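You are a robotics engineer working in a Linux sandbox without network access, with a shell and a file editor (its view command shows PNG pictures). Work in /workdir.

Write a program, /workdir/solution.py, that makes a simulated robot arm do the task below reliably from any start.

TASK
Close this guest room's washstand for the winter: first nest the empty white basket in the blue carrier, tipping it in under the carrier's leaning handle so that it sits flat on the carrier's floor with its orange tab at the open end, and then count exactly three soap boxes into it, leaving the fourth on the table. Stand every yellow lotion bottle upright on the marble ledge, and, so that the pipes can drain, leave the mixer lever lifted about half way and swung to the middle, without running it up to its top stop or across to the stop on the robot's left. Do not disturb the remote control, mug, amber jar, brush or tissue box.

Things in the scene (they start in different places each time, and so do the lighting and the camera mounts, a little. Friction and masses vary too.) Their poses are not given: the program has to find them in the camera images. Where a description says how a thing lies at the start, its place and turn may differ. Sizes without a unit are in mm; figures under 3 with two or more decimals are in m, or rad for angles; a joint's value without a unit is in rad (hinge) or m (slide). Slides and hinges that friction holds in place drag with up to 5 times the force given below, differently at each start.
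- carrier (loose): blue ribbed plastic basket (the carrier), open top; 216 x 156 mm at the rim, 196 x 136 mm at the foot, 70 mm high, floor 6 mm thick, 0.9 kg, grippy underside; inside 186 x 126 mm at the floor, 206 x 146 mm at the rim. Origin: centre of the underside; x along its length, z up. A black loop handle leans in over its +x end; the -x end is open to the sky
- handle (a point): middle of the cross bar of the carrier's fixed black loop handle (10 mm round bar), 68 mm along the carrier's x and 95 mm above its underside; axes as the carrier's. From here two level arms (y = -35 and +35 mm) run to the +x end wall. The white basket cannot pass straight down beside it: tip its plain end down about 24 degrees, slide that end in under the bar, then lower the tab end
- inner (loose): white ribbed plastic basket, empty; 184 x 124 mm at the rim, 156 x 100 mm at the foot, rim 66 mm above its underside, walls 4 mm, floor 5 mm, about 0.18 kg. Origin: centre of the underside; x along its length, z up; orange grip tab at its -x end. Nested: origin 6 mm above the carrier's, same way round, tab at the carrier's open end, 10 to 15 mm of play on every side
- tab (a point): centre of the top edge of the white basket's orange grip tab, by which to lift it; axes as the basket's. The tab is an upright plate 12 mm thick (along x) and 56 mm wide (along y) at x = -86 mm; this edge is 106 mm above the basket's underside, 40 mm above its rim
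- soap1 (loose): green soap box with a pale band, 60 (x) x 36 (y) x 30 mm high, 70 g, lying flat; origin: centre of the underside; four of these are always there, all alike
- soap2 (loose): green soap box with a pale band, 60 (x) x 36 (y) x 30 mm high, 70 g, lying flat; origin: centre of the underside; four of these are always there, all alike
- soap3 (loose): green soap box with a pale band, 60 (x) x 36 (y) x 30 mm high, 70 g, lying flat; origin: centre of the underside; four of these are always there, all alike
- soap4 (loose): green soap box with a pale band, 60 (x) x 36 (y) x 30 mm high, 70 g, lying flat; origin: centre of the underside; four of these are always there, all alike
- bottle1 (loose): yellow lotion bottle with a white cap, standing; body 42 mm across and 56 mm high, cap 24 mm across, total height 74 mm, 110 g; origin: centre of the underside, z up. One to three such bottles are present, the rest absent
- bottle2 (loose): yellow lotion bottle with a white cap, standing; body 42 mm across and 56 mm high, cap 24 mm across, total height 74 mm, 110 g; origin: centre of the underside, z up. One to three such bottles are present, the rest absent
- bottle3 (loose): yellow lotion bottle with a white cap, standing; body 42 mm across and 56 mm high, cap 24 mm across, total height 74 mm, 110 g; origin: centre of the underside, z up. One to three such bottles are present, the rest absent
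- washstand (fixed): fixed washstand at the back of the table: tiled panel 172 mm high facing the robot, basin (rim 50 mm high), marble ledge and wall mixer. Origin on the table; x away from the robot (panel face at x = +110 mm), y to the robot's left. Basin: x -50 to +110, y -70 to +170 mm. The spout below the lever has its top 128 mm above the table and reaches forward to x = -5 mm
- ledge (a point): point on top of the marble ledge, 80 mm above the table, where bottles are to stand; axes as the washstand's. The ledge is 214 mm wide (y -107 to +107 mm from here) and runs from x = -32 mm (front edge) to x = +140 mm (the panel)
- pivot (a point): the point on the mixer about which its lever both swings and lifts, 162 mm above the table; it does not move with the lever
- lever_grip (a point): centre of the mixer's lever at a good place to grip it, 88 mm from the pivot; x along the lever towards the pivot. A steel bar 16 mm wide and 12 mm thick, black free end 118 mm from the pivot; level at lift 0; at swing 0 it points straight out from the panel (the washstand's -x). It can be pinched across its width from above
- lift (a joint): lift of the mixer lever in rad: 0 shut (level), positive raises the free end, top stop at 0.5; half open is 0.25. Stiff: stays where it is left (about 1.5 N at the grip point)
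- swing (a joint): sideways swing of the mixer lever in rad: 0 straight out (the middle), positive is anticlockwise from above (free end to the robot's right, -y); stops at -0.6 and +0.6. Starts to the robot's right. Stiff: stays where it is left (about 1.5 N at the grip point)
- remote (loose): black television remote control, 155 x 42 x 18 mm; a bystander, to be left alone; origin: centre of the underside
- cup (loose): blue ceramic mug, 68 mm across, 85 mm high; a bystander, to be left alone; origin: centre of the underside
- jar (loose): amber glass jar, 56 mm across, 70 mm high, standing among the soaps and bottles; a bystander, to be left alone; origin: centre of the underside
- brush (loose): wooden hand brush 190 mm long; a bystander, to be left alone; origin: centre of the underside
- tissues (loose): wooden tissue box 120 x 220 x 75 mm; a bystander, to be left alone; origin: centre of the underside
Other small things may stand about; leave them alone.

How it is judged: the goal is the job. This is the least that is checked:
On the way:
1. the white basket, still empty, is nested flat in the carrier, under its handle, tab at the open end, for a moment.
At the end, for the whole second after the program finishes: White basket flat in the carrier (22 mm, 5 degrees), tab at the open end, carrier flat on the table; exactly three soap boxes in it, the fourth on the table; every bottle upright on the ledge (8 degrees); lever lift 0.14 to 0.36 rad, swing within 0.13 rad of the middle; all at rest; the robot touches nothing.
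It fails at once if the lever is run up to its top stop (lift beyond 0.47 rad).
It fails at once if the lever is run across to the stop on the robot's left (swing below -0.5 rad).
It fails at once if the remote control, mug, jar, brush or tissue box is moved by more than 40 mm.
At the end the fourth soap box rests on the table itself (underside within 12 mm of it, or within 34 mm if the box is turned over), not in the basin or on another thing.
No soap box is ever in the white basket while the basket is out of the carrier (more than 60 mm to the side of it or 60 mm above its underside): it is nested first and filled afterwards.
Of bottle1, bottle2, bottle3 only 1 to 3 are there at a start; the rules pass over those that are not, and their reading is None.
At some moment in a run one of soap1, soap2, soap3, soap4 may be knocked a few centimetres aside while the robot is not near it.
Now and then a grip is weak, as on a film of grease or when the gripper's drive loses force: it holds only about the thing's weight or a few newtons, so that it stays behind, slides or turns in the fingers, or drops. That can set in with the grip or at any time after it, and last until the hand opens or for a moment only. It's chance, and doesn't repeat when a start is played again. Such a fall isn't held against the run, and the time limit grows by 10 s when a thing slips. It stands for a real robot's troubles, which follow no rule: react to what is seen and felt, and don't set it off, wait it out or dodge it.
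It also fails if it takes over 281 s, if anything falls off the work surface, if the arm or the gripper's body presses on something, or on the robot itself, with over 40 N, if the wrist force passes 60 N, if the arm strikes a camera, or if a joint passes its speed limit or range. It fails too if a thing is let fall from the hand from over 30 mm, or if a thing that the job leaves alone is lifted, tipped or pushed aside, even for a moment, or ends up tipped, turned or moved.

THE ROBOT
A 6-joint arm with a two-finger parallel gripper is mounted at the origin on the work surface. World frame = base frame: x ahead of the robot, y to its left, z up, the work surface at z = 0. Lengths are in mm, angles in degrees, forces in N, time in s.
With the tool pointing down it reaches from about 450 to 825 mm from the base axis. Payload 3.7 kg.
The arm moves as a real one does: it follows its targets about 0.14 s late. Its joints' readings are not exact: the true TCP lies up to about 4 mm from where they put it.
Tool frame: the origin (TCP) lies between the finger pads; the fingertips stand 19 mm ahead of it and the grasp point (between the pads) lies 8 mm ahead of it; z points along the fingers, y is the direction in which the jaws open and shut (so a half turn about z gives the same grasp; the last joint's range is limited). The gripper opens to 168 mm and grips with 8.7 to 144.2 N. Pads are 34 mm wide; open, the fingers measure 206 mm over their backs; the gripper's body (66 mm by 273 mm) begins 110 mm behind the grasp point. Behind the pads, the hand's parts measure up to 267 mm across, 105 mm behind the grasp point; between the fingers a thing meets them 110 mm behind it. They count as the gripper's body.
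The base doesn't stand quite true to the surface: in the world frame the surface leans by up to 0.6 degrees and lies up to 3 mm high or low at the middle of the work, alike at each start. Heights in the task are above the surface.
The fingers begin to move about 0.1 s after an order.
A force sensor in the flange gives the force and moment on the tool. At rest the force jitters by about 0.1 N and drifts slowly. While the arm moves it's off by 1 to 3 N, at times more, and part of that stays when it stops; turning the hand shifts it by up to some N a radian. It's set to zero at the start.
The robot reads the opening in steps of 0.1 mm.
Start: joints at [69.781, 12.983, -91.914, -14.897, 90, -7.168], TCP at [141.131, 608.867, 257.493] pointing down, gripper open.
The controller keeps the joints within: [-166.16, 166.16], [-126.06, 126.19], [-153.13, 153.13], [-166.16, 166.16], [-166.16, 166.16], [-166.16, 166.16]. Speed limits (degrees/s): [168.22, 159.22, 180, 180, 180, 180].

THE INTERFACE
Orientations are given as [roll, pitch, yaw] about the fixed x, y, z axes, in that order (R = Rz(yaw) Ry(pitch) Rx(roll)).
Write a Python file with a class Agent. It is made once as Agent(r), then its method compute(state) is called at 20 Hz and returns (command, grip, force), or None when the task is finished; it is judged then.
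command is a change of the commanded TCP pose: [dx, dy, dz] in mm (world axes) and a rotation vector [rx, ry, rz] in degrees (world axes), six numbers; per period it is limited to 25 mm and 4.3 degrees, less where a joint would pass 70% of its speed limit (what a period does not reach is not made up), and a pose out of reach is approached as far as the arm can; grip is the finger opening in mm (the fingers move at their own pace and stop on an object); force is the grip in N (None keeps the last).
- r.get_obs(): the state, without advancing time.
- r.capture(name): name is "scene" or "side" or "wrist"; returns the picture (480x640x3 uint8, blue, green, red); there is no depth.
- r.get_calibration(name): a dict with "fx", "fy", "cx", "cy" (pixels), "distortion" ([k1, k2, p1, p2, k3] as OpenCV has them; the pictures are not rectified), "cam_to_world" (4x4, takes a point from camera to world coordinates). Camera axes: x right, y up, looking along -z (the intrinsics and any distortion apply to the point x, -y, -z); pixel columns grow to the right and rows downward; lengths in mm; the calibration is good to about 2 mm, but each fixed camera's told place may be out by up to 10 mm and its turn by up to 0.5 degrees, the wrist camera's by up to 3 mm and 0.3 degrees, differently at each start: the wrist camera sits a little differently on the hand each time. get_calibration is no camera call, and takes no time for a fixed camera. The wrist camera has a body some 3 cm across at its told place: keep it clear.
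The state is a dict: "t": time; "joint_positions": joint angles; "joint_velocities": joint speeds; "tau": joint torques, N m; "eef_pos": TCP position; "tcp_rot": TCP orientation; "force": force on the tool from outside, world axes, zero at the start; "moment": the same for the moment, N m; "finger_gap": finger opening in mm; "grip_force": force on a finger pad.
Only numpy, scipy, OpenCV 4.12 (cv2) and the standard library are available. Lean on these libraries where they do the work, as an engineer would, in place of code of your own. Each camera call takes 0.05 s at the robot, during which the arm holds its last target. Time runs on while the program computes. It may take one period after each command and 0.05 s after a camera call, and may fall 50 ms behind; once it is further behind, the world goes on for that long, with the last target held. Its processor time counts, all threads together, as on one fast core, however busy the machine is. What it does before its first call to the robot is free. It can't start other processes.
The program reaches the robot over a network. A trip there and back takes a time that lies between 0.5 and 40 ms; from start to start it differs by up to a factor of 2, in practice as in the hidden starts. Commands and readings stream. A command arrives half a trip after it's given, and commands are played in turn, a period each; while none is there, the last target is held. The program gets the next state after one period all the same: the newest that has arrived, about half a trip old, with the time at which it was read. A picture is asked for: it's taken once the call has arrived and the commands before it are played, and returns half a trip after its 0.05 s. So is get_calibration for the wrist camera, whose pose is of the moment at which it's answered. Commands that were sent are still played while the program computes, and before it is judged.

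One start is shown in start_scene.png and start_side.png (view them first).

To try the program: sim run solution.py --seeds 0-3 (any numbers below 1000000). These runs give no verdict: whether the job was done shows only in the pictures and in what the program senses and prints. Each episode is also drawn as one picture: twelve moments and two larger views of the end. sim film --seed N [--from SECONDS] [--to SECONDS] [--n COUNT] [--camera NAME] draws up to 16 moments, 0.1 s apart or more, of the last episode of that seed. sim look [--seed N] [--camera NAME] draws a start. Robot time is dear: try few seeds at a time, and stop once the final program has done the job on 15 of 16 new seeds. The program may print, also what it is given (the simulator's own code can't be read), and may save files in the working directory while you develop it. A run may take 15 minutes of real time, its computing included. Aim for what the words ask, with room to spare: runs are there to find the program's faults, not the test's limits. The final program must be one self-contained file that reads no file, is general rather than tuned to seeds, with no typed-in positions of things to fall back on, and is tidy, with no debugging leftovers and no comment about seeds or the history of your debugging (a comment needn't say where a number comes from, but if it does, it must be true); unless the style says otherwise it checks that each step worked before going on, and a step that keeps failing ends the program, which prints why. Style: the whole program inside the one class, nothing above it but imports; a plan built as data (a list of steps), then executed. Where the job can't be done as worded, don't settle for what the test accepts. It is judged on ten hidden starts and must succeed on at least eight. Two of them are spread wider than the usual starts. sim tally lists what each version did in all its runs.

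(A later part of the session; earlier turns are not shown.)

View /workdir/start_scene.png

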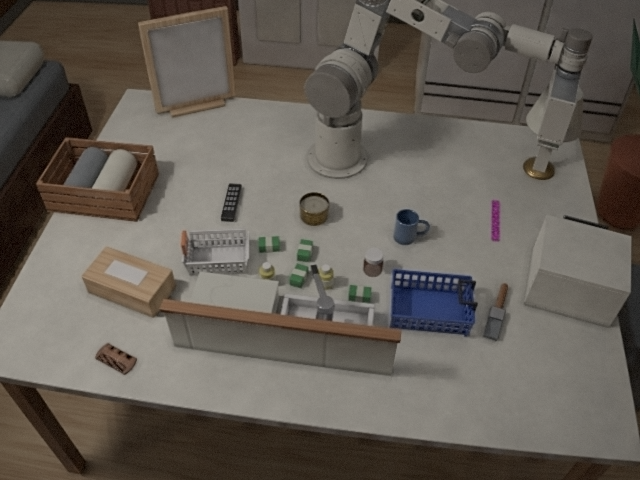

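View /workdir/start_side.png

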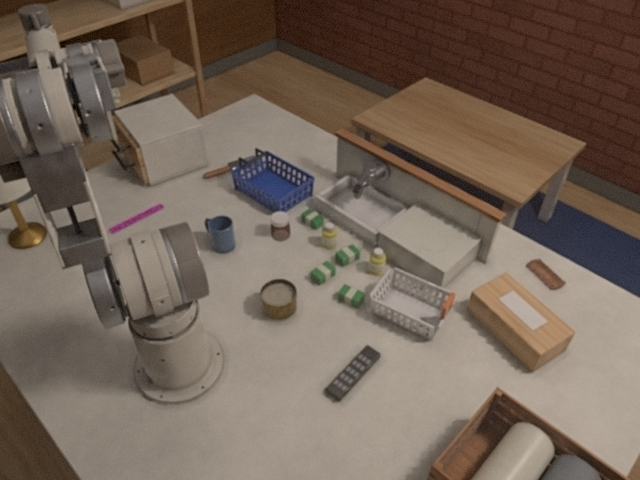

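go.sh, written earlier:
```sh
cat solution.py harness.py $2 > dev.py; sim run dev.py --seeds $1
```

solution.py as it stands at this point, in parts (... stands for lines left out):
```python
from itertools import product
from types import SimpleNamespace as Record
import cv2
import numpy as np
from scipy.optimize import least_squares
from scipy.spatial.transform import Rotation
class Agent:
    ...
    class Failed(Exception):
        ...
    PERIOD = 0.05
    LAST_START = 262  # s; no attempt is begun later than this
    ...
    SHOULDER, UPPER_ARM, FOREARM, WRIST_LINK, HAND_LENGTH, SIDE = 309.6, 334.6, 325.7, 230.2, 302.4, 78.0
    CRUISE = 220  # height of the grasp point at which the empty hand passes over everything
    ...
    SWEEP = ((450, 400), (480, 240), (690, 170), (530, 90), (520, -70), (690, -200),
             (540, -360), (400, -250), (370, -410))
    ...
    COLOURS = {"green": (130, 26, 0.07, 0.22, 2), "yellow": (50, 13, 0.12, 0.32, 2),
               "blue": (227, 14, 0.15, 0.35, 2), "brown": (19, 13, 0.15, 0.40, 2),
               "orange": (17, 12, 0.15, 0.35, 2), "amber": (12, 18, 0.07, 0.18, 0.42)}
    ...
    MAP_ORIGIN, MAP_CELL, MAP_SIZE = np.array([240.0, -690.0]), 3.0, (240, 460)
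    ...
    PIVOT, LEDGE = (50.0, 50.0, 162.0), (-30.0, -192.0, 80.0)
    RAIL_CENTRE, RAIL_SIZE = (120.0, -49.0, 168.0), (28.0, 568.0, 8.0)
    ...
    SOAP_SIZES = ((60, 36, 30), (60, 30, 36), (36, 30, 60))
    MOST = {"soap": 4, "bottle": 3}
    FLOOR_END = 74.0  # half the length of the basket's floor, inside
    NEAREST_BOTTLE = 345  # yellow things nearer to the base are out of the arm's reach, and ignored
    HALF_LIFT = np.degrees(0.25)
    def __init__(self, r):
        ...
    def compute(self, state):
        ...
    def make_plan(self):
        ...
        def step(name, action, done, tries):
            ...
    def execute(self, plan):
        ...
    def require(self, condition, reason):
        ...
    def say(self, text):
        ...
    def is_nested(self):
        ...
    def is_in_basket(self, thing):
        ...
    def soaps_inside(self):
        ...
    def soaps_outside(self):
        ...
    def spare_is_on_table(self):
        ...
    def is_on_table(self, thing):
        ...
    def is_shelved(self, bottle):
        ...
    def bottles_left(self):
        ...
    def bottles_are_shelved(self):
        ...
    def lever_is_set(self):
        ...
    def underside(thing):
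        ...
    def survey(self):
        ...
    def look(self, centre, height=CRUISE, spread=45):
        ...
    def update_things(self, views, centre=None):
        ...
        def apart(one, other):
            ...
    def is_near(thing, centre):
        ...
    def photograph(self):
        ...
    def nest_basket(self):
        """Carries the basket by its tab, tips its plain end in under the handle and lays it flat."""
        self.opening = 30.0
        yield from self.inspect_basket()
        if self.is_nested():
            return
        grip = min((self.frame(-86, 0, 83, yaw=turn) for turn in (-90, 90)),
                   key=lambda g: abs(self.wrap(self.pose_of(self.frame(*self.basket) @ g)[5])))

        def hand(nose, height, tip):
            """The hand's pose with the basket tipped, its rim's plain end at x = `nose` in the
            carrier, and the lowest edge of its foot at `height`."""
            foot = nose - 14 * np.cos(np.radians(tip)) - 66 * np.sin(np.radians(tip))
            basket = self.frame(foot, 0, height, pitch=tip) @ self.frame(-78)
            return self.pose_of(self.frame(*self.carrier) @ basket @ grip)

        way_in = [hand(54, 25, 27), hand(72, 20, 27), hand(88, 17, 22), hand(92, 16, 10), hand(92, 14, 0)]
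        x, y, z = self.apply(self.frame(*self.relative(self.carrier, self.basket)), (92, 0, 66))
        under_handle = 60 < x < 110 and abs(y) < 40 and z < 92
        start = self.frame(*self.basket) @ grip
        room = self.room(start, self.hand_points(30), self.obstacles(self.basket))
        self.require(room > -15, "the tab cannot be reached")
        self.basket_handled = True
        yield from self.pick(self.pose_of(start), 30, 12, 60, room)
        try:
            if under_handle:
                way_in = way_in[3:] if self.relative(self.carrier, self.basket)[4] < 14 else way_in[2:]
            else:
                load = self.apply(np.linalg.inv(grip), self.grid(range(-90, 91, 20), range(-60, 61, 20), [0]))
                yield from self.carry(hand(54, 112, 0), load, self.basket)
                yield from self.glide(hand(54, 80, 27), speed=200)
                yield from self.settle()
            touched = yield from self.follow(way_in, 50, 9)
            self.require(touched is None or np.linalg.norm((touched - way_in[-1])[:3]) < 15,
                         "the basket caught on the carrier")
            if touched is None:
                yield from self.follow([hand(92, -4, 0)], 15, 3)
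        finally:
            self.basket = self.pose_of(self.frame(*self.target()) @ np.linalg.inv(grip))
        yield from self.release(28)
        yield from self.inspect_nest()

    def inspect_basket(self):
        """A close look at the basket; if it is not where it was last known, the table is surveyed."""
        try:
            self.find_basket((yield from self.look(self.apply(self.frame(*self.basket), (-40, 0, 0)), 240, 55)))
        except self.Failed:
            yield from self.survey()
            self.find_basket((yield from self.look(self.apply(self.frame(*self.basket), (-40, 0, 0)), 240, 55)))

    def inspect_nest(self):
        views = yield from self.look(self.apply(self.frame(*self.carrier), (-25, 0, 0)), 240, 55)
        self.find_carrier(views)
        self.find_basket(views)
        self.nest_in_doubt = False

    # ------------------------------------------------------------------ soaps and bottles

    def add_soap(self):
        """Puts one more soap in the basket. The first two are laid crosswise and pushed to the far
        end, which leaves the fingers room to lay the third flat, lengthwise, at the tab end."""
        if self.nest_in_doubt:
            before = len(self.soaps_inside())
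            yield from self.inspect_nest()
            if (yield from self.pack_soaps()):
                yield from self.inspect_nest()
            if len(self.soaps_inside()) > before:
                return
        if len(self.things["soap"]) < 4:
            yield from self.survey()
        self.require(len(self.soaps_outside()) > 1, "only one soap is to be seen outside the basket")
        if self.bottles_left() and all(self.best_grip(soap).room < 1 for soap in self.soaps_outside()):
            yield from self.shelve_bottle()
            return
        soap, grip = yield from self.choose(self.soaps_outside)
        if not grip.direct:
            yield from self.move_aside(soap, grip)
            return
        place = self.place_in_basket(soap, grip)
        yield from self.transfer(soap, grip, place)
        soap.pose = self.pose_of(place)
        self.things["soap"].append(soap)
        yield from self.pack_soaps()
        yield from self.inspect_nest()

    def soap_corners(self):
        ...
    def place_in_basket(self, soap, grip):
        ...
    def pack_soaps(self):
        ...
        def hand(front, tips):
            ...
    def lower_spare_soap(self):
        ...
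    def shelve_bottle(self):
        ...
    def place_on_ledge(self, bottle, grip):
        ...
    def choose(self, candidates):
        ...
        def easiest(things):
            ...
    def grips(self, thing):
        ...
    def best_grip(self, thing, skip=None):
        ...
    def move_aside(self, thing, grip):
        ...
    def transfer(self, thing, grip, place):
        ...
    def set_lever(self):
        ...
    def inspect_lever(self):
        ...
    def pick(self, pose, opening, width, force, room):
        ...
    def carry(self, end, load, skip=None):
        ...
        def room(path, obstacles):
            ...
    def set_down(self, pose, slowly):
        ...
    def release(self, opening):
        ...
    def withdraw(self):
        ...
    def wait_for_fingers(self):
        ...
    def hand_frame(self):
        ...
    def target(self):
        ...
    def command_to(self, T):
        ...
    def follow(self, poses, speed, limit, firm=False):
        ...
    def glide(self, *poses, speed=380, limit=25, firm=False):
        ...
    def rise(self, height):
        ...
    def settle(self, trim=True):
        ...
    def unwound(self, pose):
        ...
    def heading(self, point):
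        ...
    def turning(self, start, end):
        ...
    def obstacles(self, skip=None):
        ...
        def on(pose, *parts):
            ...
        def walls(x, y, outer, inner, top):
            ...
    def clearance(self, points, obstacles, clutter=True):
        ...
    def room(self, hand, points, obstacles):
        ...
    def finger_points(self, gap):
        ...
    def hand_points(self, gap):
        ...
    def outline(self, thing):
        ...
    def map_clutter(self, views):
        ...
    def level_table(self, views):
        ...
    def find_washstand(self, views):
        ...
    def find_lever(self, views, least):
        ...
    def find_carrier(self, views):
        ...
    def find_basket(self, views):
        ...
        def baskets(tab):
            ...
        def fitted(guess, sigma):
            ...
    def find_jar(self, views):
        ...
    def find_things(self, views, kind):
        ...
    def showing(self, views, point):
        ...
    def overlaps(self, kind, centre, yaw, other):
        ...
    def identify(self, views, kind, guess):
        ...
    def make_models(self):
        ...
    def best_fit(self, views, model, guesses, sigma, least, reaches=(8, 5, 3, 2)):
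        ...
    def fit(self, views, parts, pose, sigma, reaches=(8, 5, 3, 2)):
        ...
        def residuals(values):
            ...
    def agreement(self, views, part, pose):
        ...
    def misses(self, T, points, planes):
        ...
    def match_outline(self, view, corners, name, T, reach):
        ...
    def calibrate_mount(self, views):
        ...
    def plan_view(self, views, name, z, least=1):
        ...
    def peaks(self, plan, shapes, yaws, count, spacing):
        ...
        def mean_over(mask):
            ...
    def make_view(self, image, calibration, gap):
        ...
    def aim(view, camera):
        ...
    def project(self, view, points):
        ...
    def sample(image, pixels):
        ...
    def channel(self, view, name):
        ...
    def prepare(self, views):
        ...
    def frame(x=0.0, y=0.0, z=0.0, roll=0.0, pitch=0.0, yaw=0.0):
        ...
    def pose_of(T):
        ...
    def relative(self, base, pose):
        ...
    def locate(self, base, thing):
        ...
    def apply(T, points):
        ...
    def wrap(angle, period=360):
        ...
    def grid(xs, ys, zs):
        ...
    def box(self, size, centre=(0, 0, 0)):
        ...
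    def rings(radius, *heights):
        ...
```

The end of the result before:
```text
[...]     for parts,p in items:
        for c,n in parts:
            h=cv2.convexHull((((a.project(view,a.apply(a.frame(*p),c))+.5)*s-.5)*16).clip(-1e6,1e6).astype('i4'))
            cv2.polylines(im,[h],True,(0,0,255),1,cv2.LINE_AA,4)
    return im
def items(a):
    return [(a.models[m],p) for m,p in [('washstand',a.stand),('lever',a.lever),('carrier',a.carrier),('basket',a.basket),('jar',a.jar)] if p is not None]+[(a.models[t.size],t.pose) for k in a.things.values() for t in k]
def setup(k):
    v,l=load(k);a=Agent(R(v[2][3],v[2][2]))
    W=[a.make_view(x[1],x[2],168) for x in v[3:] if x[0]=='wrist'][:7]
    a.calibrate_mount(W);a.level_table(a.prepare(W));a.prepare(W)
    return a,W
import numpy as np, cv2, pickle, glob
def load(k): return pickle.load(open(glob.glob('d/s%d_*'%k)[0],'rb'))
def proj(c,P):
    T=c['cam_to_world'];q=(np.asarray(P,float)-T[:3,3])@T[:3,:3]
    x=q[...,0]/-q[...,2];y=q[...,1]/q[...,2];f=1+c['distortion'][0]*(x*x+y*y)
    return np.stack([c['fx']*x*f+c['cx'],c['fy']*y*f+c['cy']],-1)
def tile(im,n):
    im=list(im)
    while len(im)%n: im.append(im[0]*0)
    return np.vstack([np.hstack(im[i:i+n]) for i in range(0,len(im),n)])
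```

```bash
cd /workdir && cat show.py ed.py; sed -n 1019,1034p solution.py; cat > e.py <<'E'
from show import *
a,log,shots=restore('../old/679_-34')
for i,sh in enumerate(shots):
    c=np.mean([r[1]['cam_to_world'][:2,3] for r in sh['raw']],0)
    w=sh['world']
    if len(sh['raw'])>2 or np.linalg.norm(c-w['carrier'][:2])<60:
        W=views(a,sh);ref=a.carrier.copy();a.carrier=None
        try: a.find_carrier(W);print(i,len(W),a.carrier-ref)
        except a.Failed as e:
            print(i,len(W),e,c,ref);cv2.imwrite('m.png',tile([draw(a,v,[(a.models['carrier'],ref)]) for v in W],2))
E
python3 e.py; ls old r
```

```text
from t import *
import os
def restore(name):
    log,shots,st0,cl=pickle.load(open('r/%s.pk'%name,'rb'));a=Agent(R(*st0));a.clutter=cl
    a.find_washstand(views(a,shots[0]))
    return a,log,shots
def views(a,sh):
    vars(a).update(sh['world']);return a.prepare([a.make_view(r[0] if r[0].ndim==3 else cv2.imdecode(r[0],1),*r[1:]) for r in sh['raw']])
if __name__=='__main__':
    a,log,shots=restore(sys.argv[1]);ims=[]
    t0,t1=(float(x) for x in sys.argv[2:4]) if len(sys.argv)>2 else (0,999)
    for sh in shots:
        if t0<=sh['t']<=t1:
            W=views(a,sh);im=draw(a,W[len(W)//2],items(a))[:340];cv2.putText(im,'%.1f'%sh['t'],(10,25),0,.8,(0,255,255),2);ims.append(im)
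    cv2.imwrite('m.png',tile(ims,3))
def edit(*pairs):
    s=open('/workdir/solution.py').read()
    for a,b in pairs:
        assert s.count(a)==1,(s.count(a),a)
        s=s.replace(a,b)
    open('/workdir/solution.py','w').write(s)
        points = corners[first[side]] + share[:, None] * (corners[second] - corners[first])[side]
        normals = (along[:, ::-1] * [1, -1] / length[:, None])[side]
        world = self.apply(T, points)
        at = self.project(view, world)
        offsets = np.arange(-reach - 1.5, reach + 1.6, 0.5)
        across = at[:, None] + offsets[:, None] * normals[:, None]
        seen = self.sample(view.valid, across).min(axis=1) > 0
        profile = self.sample(self.channel(view, name), across)
        step = (profile[:, :-6] + profile[:, 2:-4] - profile[:, 4:-2] - profile[:, 6:]) / 2
        step = (np.abs(step) if name == "any" else step) * (1 - 0.3 * (offsets[3:-3] / reach) ** 2)
        best = step.argmax(axis=1)
        found = seen & (step.max(axis=1) > 0.25)
        distance = np.sum(normals * at, axis=1) + offsets[3:-3][best]
        planes = np.c_[normals, -distance] @ view.P / self.apply(view.P, world)[:, 2:]
        return points[found], planes[found], seen.sum()

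0 9 [ 0.  0.  0.  0.  0. -0.]
2 2 [0. 0. 0. 0. 0. 0.]
4 2 [0. 0. 0. 0. 0. 0.]
6 2 [0.  0.1 0.  0.  0.  0. ]
8 2 [0. 0. 0. 0. 0. 0.]
13 9 [-0.  0.  0.  0.  0.  0.]
14 9 [ 0.  0.  0.  0.  0. -0.]
16 9 [-0. -0.  0.  0.  0. -0.]
17 2 [-0.1 -1.5  0.   0.   0.   0. ]
18 2 cannot make out the carrier [414.9 331.3] [467.6 346.7   0.    0.    0.   97.7]
old:
655_77.pk
663_92.pk
665_-49.pk
665_-50.pk
668_10.pk
669_-2.pk
669_-3.pk
669_-9.pk
669_11.pk
672_-4.pk
673_-3.pk
679_-34.pk
682_26.pk
684_27.pk

r:
654_71.pk
668_10.pk
693_-28.pk
```

View /workdir/m.png

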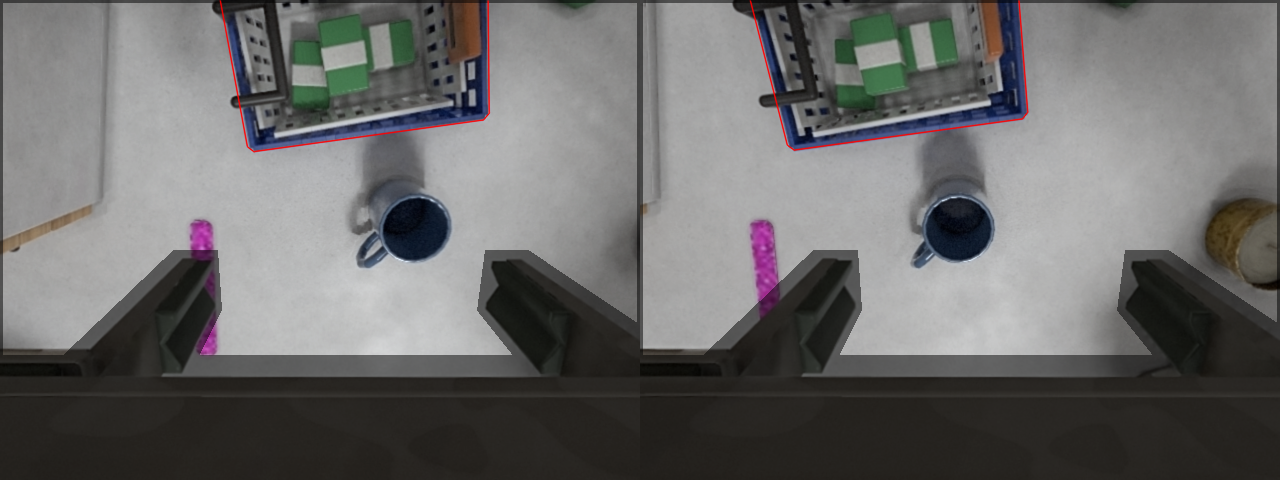

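```bash
cd /workdir && cat > p.py <<'E'
from ed import edit
edit(('''        """A close look at the basket; if it is not where it was last known, the table is surveyed."""
        try:
            self.find_basket((yield from self.look(self.apply(self.frame(*self.basket), (-40, 0, 0)), 240, 55)))
        except self.Failed:
            yield from self.survey()
            self.find_basket((yield from self.look(self.apply(self.frame(*self.basket), (-40, 0, 0)), 240, 55)))

    def inspect_nest(self):
        views = yield from self.look(self.apply(self.frame(*self.carrier), (-25, 0, 0)), 240, 55)
        self.find_carrier(views)
        self.find_basket(views)
        self.nest_in_doubt = False
''','''        """A close look at the basket; if it is not where it was last known, the table is surveyed."""
        try:
            yield from self.look_at_basket()
        except self.Failed:
            yield from self.survey()
            yield from self.look_at_basket()
        self.nest_in_doubt = False

    def look_at_basket(self):
        in_carrier = np.linalg.norm(self.basket[:2] - self.carrier[:2]) < 45
        views = yield from self.look(self.apply(self.frame(*self.basket), (-25 if in_carrier else -40, 0, 0)), 240, 55)
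        if in_carrier:
            self.find_carrier(views)
        self.find_basket(views)
'''),
('''        yield from self.release(28)
        yield from self.inspect_nest()''','''        yield from self.release(28)
        yield from self.inspect_basket()'''),
('''            yield from self.inspect_nest()
            if (yield from self.pack_soaps()):
                yield from self.inspect_nest()
            if len(self.soaps_inside()) > before:
                return
''','''            yield from self.inspect_basket()
            if self.is_nested() and (yield from self.pack_soaps()):
                yield from self.inspect_basket()
            if len(self.soaps_inside()) > before:
                return
        if not self.is_nested():
            yield from self.nest_basket()
            return
'''),
('''        yield from self.pack_soaps()
        yield from self.inspect_nest()''','''        yield from self.pack_soaps()
        yield from self.inspect_basket()'''),
('''        start = self.frame(*self.basket) @ grip
''','''        self.require(under_handle or not self.soaps_inside(), "the basket is out of place but not empty")
        start = self.frame(*self.basket) @ grip
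'''))
E
python3 p.py; grep -n inspect_nest solution.py; bash go.sh 30-31 inj2.py
```

```text
seed 30: ran (151.15 s, 9.34 s of it while the program computed)
  peaks (forces smoothed over 0.04 s; joint_speed as a share of its limit): {'wrist_N': 28.89, 'joint_speed': 0.48}
  printed:
      13.3 s  survey the table: done
      25.1 s     INJECT basket
      25.6 s  nest the basket: it slipped out of the fingers
      41.3 s  nest the basket: done
      51.0 s     INJECT soap
      52.0 s  count soap 1 into the basket: it slipped out of the fingers
      67.2 s  count soap 1 into the basket: done
      89.6 s  count soap 2 into the basket: done
     109.3 s  count soap 3 into the basket: done
     118.5 s     INJECT bottle
     119.8 s     touch at [ 646.2 -184.1  154.9   -0.2   -0.3    1.6] goal [ 644.  -182.5  123.     0.     0.     1.7] limit 5
     123.0 s  stand the bottles on the ledge: done
     135.3 s  set the lever: done
     148.6 s  look the work over: done
     148.6 s  the job is done
    END stand [654.7  71.9   0.    0.    0.    1.7] carrier [469.4 333.7   0.    0.    0.   93.7] jar [398.6 114.5   0.    0.    0.    0. ]
    END basket [4.3 0.1 6.  0.  0.  0. ] lever 14.1 -0.0
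    END in [array([-33.5,  -1.1,  22.4,   0.3]), array([ 20.2,   0.1,  19.3, -89.3]), array([ 47.9,   3.1,  17.8, -82.6])] out [array([423.6,  43.4,  15. ])] bottles [array([ -29.6, -252.4,  108. ,    0. ])]
    DUMP r/654_71.pk
seed 31: ran (184.69 s, 10.2 s of it while the program computed)
  peaks (forces smoothed over 0.04 s; joint_speed as a share of its limit): {'wrist_N': 34.94, 'joint_speed': 0.49}
  printed:
      13.3 s  survey the table: done
      25.4 s     INJECT basket
      25.8 s  nest the basket: it slipped out of the fingers
      41.7 s  nest the basket: done
      51.5 s     INJECT soap
      52.5 s  count soap 1 into the basket: it slipped out of the fingers
      68.1 s  count soap 1 into the basket: done
      89.5 s  count soap 2 into the basket: done
     107.9 s  count soap 3 into the basket: done
     117.5 s     INJECT bottle
     118.5 s  stand the bottles on the ledge: it slipped out of the fingers
     128.3 s  stand the bottles on the ledge: the grip gave way
     147.8 s  stand the bottles on the ledge: done
     155.9 s     touch at [656.   13.6 178.1   0.1   9.3   9.6] goal [653.3  21.5 181.8   0.   14.3   4.5] limit 35
     155.9 s  the lever resists
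     159.2 s  set the lever: more to do
     169.1 s  set the lever: done
     182.2 s  look the work over: done
     182.2 s  the job is done
    END stand [693.3 -28.1   0.    0.    0.    4.5] carrier [513.3 306.4   0.    0.    0.   89.5] jar [ 534.9 -118.     0.     0.     0.     0. ]
    END basket [ 0.4  0.2  6.   0.   0.  -0.3] lever 17.4 -0.3
    END in [array([-35.4,  -0.3,  24.7,   0.4]), array([ 21.2,  -2.1,  33.6, -89.5]), array([ 48.2,   9.4,  38.8, -89.5])] out [array([583.5,  29.6,  15. ])] bottles [array([ -36.1, -261.1,  108. ,    0. ]), array([ -19. , -193.6,  108. ,    0. ])]
    DUMP r/693_-28.pk
seed 30 drawn, picture: /workdir/pics/film_35_30.png
seed 31 drawn, picture: /workdir/pics/film_35_31.png
2 run
```

View /workdir/pics/film_35_31.png

```bash
cd /workdir && python3 show.py 693_-28; cat lg.py; python3 lg.py 693_-28 151 158 3;  python3 lg.py 693_-28 162 167 3
```

View /workdir/m.png

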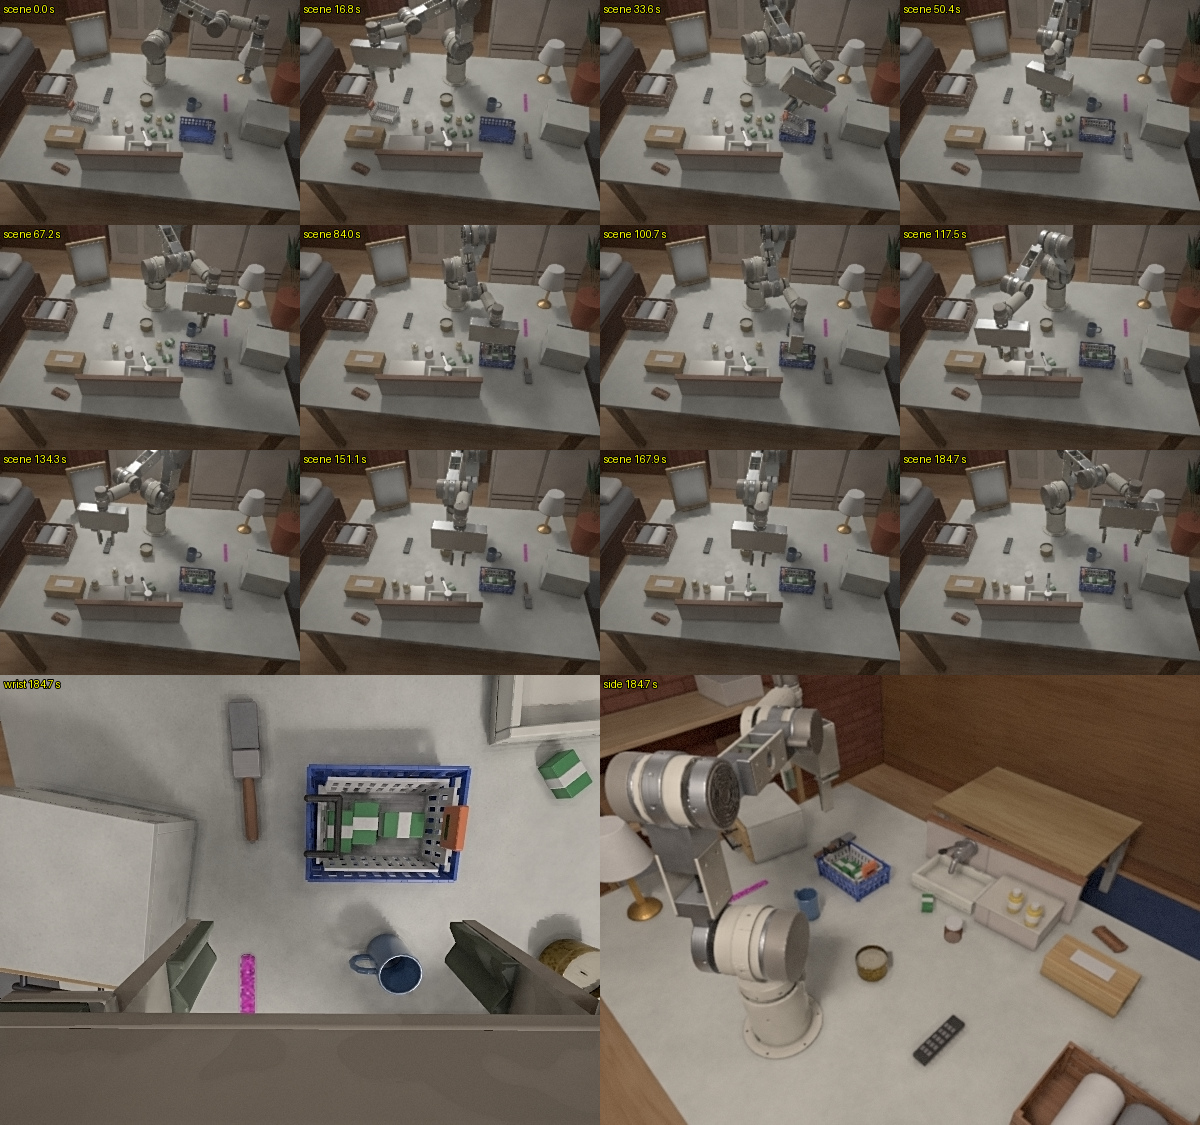

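```text
import pickle,sys,numpy as np
np.set_printoptions(precision=2,suppress=True,linewidth=220)
log=pickle.load(open('r/%s.pk'%sys.argv[1],'rb'))[0];a,b=map(float,sys.argv[2:4]);st=int(sys.argv[4]) if len(sys.argv)>4 else 1
for r in log[(log[:,0]>=a)&(log[:,0]<=b)][::st]: print('%.2f'%r[0],r[1:4].round(1),r[4:7],r[7:9].round(1),r[9:15].round(1),r[17].round(1))
151.03 [-0.  -2.2  0.1] [0.02 0.03 0.04] [46.  0.] [609.6  60.7 268.7   0.1   0.   -0. ] 267.6
151.18 [-1.4 -0.2  1. ] [0.16 0.12 0.02] [46.  0.] [611.3  60.1 268.6   0.1  -0.2   0.8] 254.6
151.33 [-2.  -0.6  1.2] [0.24 0.2  0.03] [46.  0.] [621.3  48.7 261.6   0.1  -1.2   5.8] 234.4
151.48 [ 1.5 -2.7 -0. ] [-0.02  0.1   0.04] [46.  0.] [639.   22.5 242.5   0.1  -2.5  14.9] 222.1
151.63 [ 0.3 -4.7 -1.6] [-0.29  0.04  0.02] [46.  0.] [652.9  -1.9 222.9   0.2  -3.4  22.3] 220.0
151.78 [ 0.8 -2.7 -1.2] [-0.19  0.16  0.02] [46.  0.] [657.3  -9.9 215.8   0.3  -3.7  25. ] 215.3
151.93 [ 0.2 -1.1  2.2] [-0.05  0.17  0.03] [46.  0.] [660.1  -9.5 218.   -0.   -4.3  25.5] 199.5
152.08 [ 1.4 -2.9  0.4] [-0.07  0.21  0.03] [46.  0.] [660.   -9.1 205.2  -0.   -4.3  25.6] 198.6
152.23 [ 0.2 -1.3 -1.4] [-0.07  0.22  0.03] [46.  0.] [658.1  -8.8 195.1   0.3  -3.9  25.6] 198.6
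152.38 [ 0.1 -1.5 -0. ] [-0.06  0.2   0.03] [46.  0.] [658.9  -8.9 196.5   0.1  -4.1  25.6] 198.6
152.53 [ 0.5 -1.9 -0.1] [-0.06  0.2   0.03] [46.  0.] [659.8  -9.2 198.7   0.   -4.2  25.6] 198.6
152.68 [ 0.5 -1.5  0.2] [-0.06  0.19  0.03] [46.  0.] [660.5  -9.7 200.2  -0.1  -4.3  25.6] 197.9
152.83 [-0.5 -1.5 -0.4] [-0.05  0.28  0.02] [46.  0.] [660.3 -10.  200.1  -0.1  -4.3  25.6] 189.6
152.98 [-0.6 -1.4  0.8] [-0.05  0.19  0.03] [46.  0.] [661.3 -10.3 196.2  -0.2  -4.5  25.6] 180.6
153.13 [ 1.4 -1.5 -0.1] [-0.05  0.23  0.02] [46.  0.] [660.1 -10.2 184.7  -0.   -4.2  25.6] 171.6
153.28 [-0.4 -1.6 -0.8] [-0.07  0.21  0.03] [46.  0.] [660.1 -10.2 175.4  -0.   -4.2  25.6] 162.6
153.43 [ 0.  -1.9  0.2] [-0.06  0.21  0.03] [46.  0.] [660.2 -10.2 166.8  -0.1  -4.2  25.5] 154.4
153.58 [ 0.5 -2.  -0.1] [-0.06  0.21  0.02] [46.  0.] [660.  -10.2 157.9  -0.   -4.2  25.5] 153.6
153.73 [ 0.1 -2.  -0.4] [-0.06  0.23  0.03] [46.  0.] [659.7 -10.2 153.9   0.   -4.1  25.5] 153.6
153.88 [ 0.1 -1.5  0. ] [-0.06  0.2   0.03] [44.9  0. ] [660.  -10.2 154.3  -0.   -4.2  25.5] 153.6
154.03 [ 0.2 -1.4  0.1] [-0.06  0.21  0.03] [25.3  0. ] [660.2 -10.3 154.7  -0.1  -4.2  25.5] 153.6
154.18 [-0.8 -0.7 -0.1] [0.25 0.5  0.  ] [16.1 18. ] [660.2 -10.2 154.8  -0.1  -4.2  25.5] 153.6
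154.33 [-0.9 -0.9 -0.1] [ 0.26  0.49 -0.01] [16.1 18. ] [660.2 -10.2 154.8  -0.1  -4.2  25.5] 154.4
154.48 [ 9.1  1.1 -3.5] [ 0.8  -2.3   0.21] [16.1 18. ] [659.9 -10.  155.    0.   -4.1  25.2] 156.7
154.63 [12.7  0.7 -8.9] [ 0.66 -2.75  0.1 ] [16.1 18. ] [659.1  -7.8 157.5   0.1  -2.9  23.8] 159.0
154.78 [14.7  0.4 -9.1] [ 0.63 -3.24  0.08] [16.1 18. ] [658.2  -5.3 160.1   0.   -1.4  22.1] 161.3
154.93 [ 17.    0.9 -10. ] [ 0.74 -3.97  0.09] [16.1 18. ] [657.4  -2.8 162.6   0.    0.   20.4] 163.6
155.08 [ 18.7   0.7 -10.2] [ 0.85 -4.74  0.12] [16.1 18. ] [656.8  -0.2 165.1   0.    1.5  18.7] 165.9
155.23 [ 21.2   0.2 -10.4] [ 0.94 -5.54  0.15] [16.1 18. ] [656.4   2.4 167.5   0.    2.9  17. ] 168.2
155.38 [ 23.5   0.1 -12.6] [ 0.99 -6.42  0.19] [16.1 18. ] [656.1   5.  170.    0.1   4.4  15.3] 170.5
155.53 [ 26.    0.6 -13.4] [ 1.03 -7.28  0.23] [16.1 18. ] [655.9   7.6 172.5   0.1   5.8  13.6] 172.8
155.68 [ 28.4   1.  -14.7] [ 1.04 -8.16  0.27] [16.1 18. ] [655.8  10.1 174.9   0.1   7.3  11.9] 175.1
155.83 [ 30.5   0.2 -14.6] [ 1.02 -9.01  0.33] [16.1 18. ] [655.9  12.7 177.3   0.1   8.8  10.1] 177.4
155.98 [15.4 -0.6 -9.1] [ 0.61 -4.46  0.23] [16.1 18. ] [656.5  15.  179.5   0.1  10.1   8.6] 178.1
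156.13 [-0.  -1.8 -1.7] [ 0.07 -0.35  0.03] [22.4  0. ] [655.4  13.3 178.1  -0.    9.5   9.4] 178.1
156.28 [ 0.1 -2.  -0.7] [ 0.11 -0.42  0.03] [42.7  0. ] [656.5  12.6 180.7  -0.1   9.1   9.5] 178.1
156.43 [ 0.3 -1.8 -0.3] [ 0.1  -0.41  0.04] [45.9  0. ] [656.5  12.7 180.1  -0.1   9.1   9.5] 178.1
156.58 [ 0.2 -1.9 -0.3] [ 0.11 -0.41  0.03] [46.  0.] [656.4  12.8 179.5  -0.    9.1   9.5] 179.0
156.73 [ 0.3 -2.  -0.3] [ 0.1  -0.46  0.04] [46.  0.] [656.3  12.9 179.4  -0.    9.2   9.5] 195.6
156.88 [ 1.5 -2.2 -1.6] [ 0.11 -0.41  0.02] [46.  0.] [655.   12.9 187.7   0.1   9.5   9.5] 200.0
157.03 [ 1.5 -1.9  2.4] [ 0.08 -0.43  0.04] [46.  0.] [657.9  12.6 202.7  -0.1   8.9   9.5] 204.5
157.18 [ 2.8 -2.3 -2.1] [-0.01 -0.6   0.07] [46.  0.] [654.9  14.  202.8   0.    8.9   9.1] 228.9
157.33 [ 4.1 -2.8 -3.1] [-0.07 -0.57  0.07] [46.  0.] [642.5  25.  214.6   0.    7.1   6.6] 259.5
157.48 [1.1 0.4 4.2] [0.13 0.07 0.02] [46.  0.] [623.6  45.8 250.1  -0.1   2.7   2.7] 269.7
157.63 [-2.3 -0.4  4. ] [0.2  0.26 0.03] [46.  0.] [613.   59.1 274.6  -0.1  -0.3   0.6] 270.0
157.78 [ 0.3 -2.8 -0.8] [0.01 0.03 0.03] [46.  0.] [610.8  60.6 272.2  -0.1  -0.1   0.1] 270.0
157.93 [ 0.1 -2.3 -0.6] [0.02 0.02 0.04] [46.  0.] [610.3  60.4 268.2  -0.1   0.2  -0. ] 270.0
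162.02 [-0.  -2.  -0.3] [0.03 0.05 0.04] [46.  0.] [610.7  59.9 271.3  -0.1  -0.1  -0.1] 266.9
162.17 [-2.2 -1.1  1. ] [0.15 0.2  0.03] [46.  0.] [612.   59.5 270.9  -0.1   0.2   0.3] 250.4
162.32 [-1.7  1.1  2.5] [0.19 0.16 0.02] [46.  0.] [623.   49.7 262.8  -0.1   2.4   2.6] 229.1
162.47 [ 0.8 -1.7  0.3] [-0.05 -0.51  0.05] [46.  0.] [642.7  28.6 239.2  -0.2   7.    6.1] 221.3
162.62 [ 1.9 -3.5 -4.3] [-0.04 -0.72  0.08] [46.  0.] [653.   15.7 218.4   0.   10.3   8.2] 221.0
162.77 [ 1.1 -2.  -1.7] [ 0.1  -0.51  0.04] [46.  0.] [655.   13.9 219.3   0.   10.5   8.7] 221.0
162.92 [ 0.3 -2.1  0.8] [ 0.11 -0.44  0.03] [46.  0.] [655.9  13.6 224.6  -0.1  10.1   8.7] 221.0
163.07 [-0.1 -2.4 -0.5] [ 0.11 -0.47  0.04] [46.  0.] [655.7  13.5 224.3  -0.1  10.2   8.8] 221.0
163.22 [ 0.6 -2.6 -0.7] [ 0.1  -0.47  0.04] [46.  0.] [655.5  13.5 222.9  -0.1  10.3   8.8] 221.0
163.37 [ 0.4 -2.   0.2] [ 0.1  -0.47  0.03] [46.  0.] [655.4  13.6 222.   -0.1  10.4   8.8] 221.0
163.52 [ 0.4 -1.8 -0.2] [ 0.11 -0.49  0.03] [46.  0.] [655.2  13.9 220.2  -0.   10.5   8.8] 221.0
163.67 [ 0.5 -2.  -0.2] [ 0.11 -0.49  0.03] [46.  0.] [655.2  13.9 220.1  -0.   10.5   8.8] 215.0
163.82 [ 0.3 -2.4  1.6] [ 0.09 -0.47  0.04] [46.  0.] [656.   13.8 218.2  -0.1  10.4   8.8] 206.0
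163.97 [ 0.2 -1.2  0.1] [ 0.1  -0.47  0.03] [46.  0.] [655.2  14.1 208.4  -0.   10.5   8.8] 197.0
164.12 [ 1.  -2.5 -0.5] [ 0.1  -0.48  0.03] [46.  0.] [655.   14.3 198.8   0.   10.6   8.8] 188.0
164.27 [ 0.4 -1.7 -0.7] [ 0.11 -0.47  0.04] [46.  0.] [655.1  14.3 190.1   0.   10.5   8.9] 179.0
164.42 [ 1.4 -1.2  0.4] [ 0.11 -0.48  0.03] [46.  0.] [655.2  14.4 181.2   0.   10.5   8.9] 176.0
164.57 [ 0.7 -1.9 -1.6] [ 0.12 -0.49  0.04] [46.  0.] [654.6  14.5 174.9   0.   10.6   8.9] 176.0
164.72 [ 0.3 -2.  -0.6] [ 0.1  -0.48  0.03] [46.  0.] [655.1  14.3 174.8   0.   10.5   8.8] 176.0
164.87 [ 0.3 -2.1 -0.4] [ 0.1  -0.49  0.04] [32.8  0. ] [655.1  14.2 174.9   0.   10.5   8.8] 176.0
165.02 [ 0.3 -2.6 -1.1] [ 0.15 -0.44  0.19] [16.1 17.8] [655.2  14.2 174.9   0.   10.5   8.9] 176.0
165.17 [ 1.3 -2.3 -2.7] [ 0.23 -0.78  0.21] [16.1 18. ] [655.2  14.2 175.1   0.   10.5   8.9] 176.2
165.32 [ 9.6 -1.7 -7.9] [ 0.36 -3.2   0.3 ] [16.1 18. ] [655.1  14.2 175.2   0.   10.5   8.8] 178.3
165.47 [ 14.7  -0.4 -13.2] [ 1.   -4.56  0.39] [16.1 18. ] [655.5  15.9 177.6   0.2  11.4   7.7] 180.5
165.62 [10.7 -0.3 -9.8] [ 0.79 -3.91  0.36] [16.1 18. ] [655.8  18.2 179.3   0.1  12.9   6.1] 181.8
165.77 [ 4.1 -1.2 -4.9] [ 0.67 -2.05  0.3 ] [16.1 18. ] [656.1  20.  180.5   0.1  14.    4.8] 181.8
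165.92 [ 9.5 -0.9 -6.9] [ 0.78 -3.48  0.33] [16.1 18. ] [656.1  20.4 180.9   0.1  14.3   4.5] 181.8
166.07 [ 0.3 -2.1 -0.9] [ 0.08 -0.67  0.03] [29.3  0. ] [655.3  20.3 180.6   0.1  14.4   4.5] 181.8
166.22 [ 0.6 -2.4 -0.5] [ 0.08 -0.66  0.03] [44.9  0. ] [655.5  20.4 181.    0.   14.4   4.5] 181.8
166.37 [ 0.3 -2.1 -0.4] [ 0.07 -0.66  0.03] [46.  0.] [655.5  20.6 181.1   0.   14.4   4.5] 181.8
166.52 [ 0.4 -2.  -0.5] [ 0.08 -0.66  0.03] [46.  0.] [655.6  20.7 181.2   0.   14.4   4.5] 186.2
166.67 [ 0.5 -2.  -3.3] [ 0.09 -0.73  0.03] [46.  0.] [654.9  20.8 182.4   0.   14.5   4.5] 199.4
166.82 [ 1.  -1.7  0.5] [ 0.07 -0.63  0.03] [46.  0.] [655.8  20.7 195.    0.   14.4   4.5] 200.2
166.97 [ 0.8 -2.3 -0.8] [ 0.07 -0.66  0.04] [46.  0.] [656.5  20.7 200.9  -0.   14.2   4.5] 207.1
```

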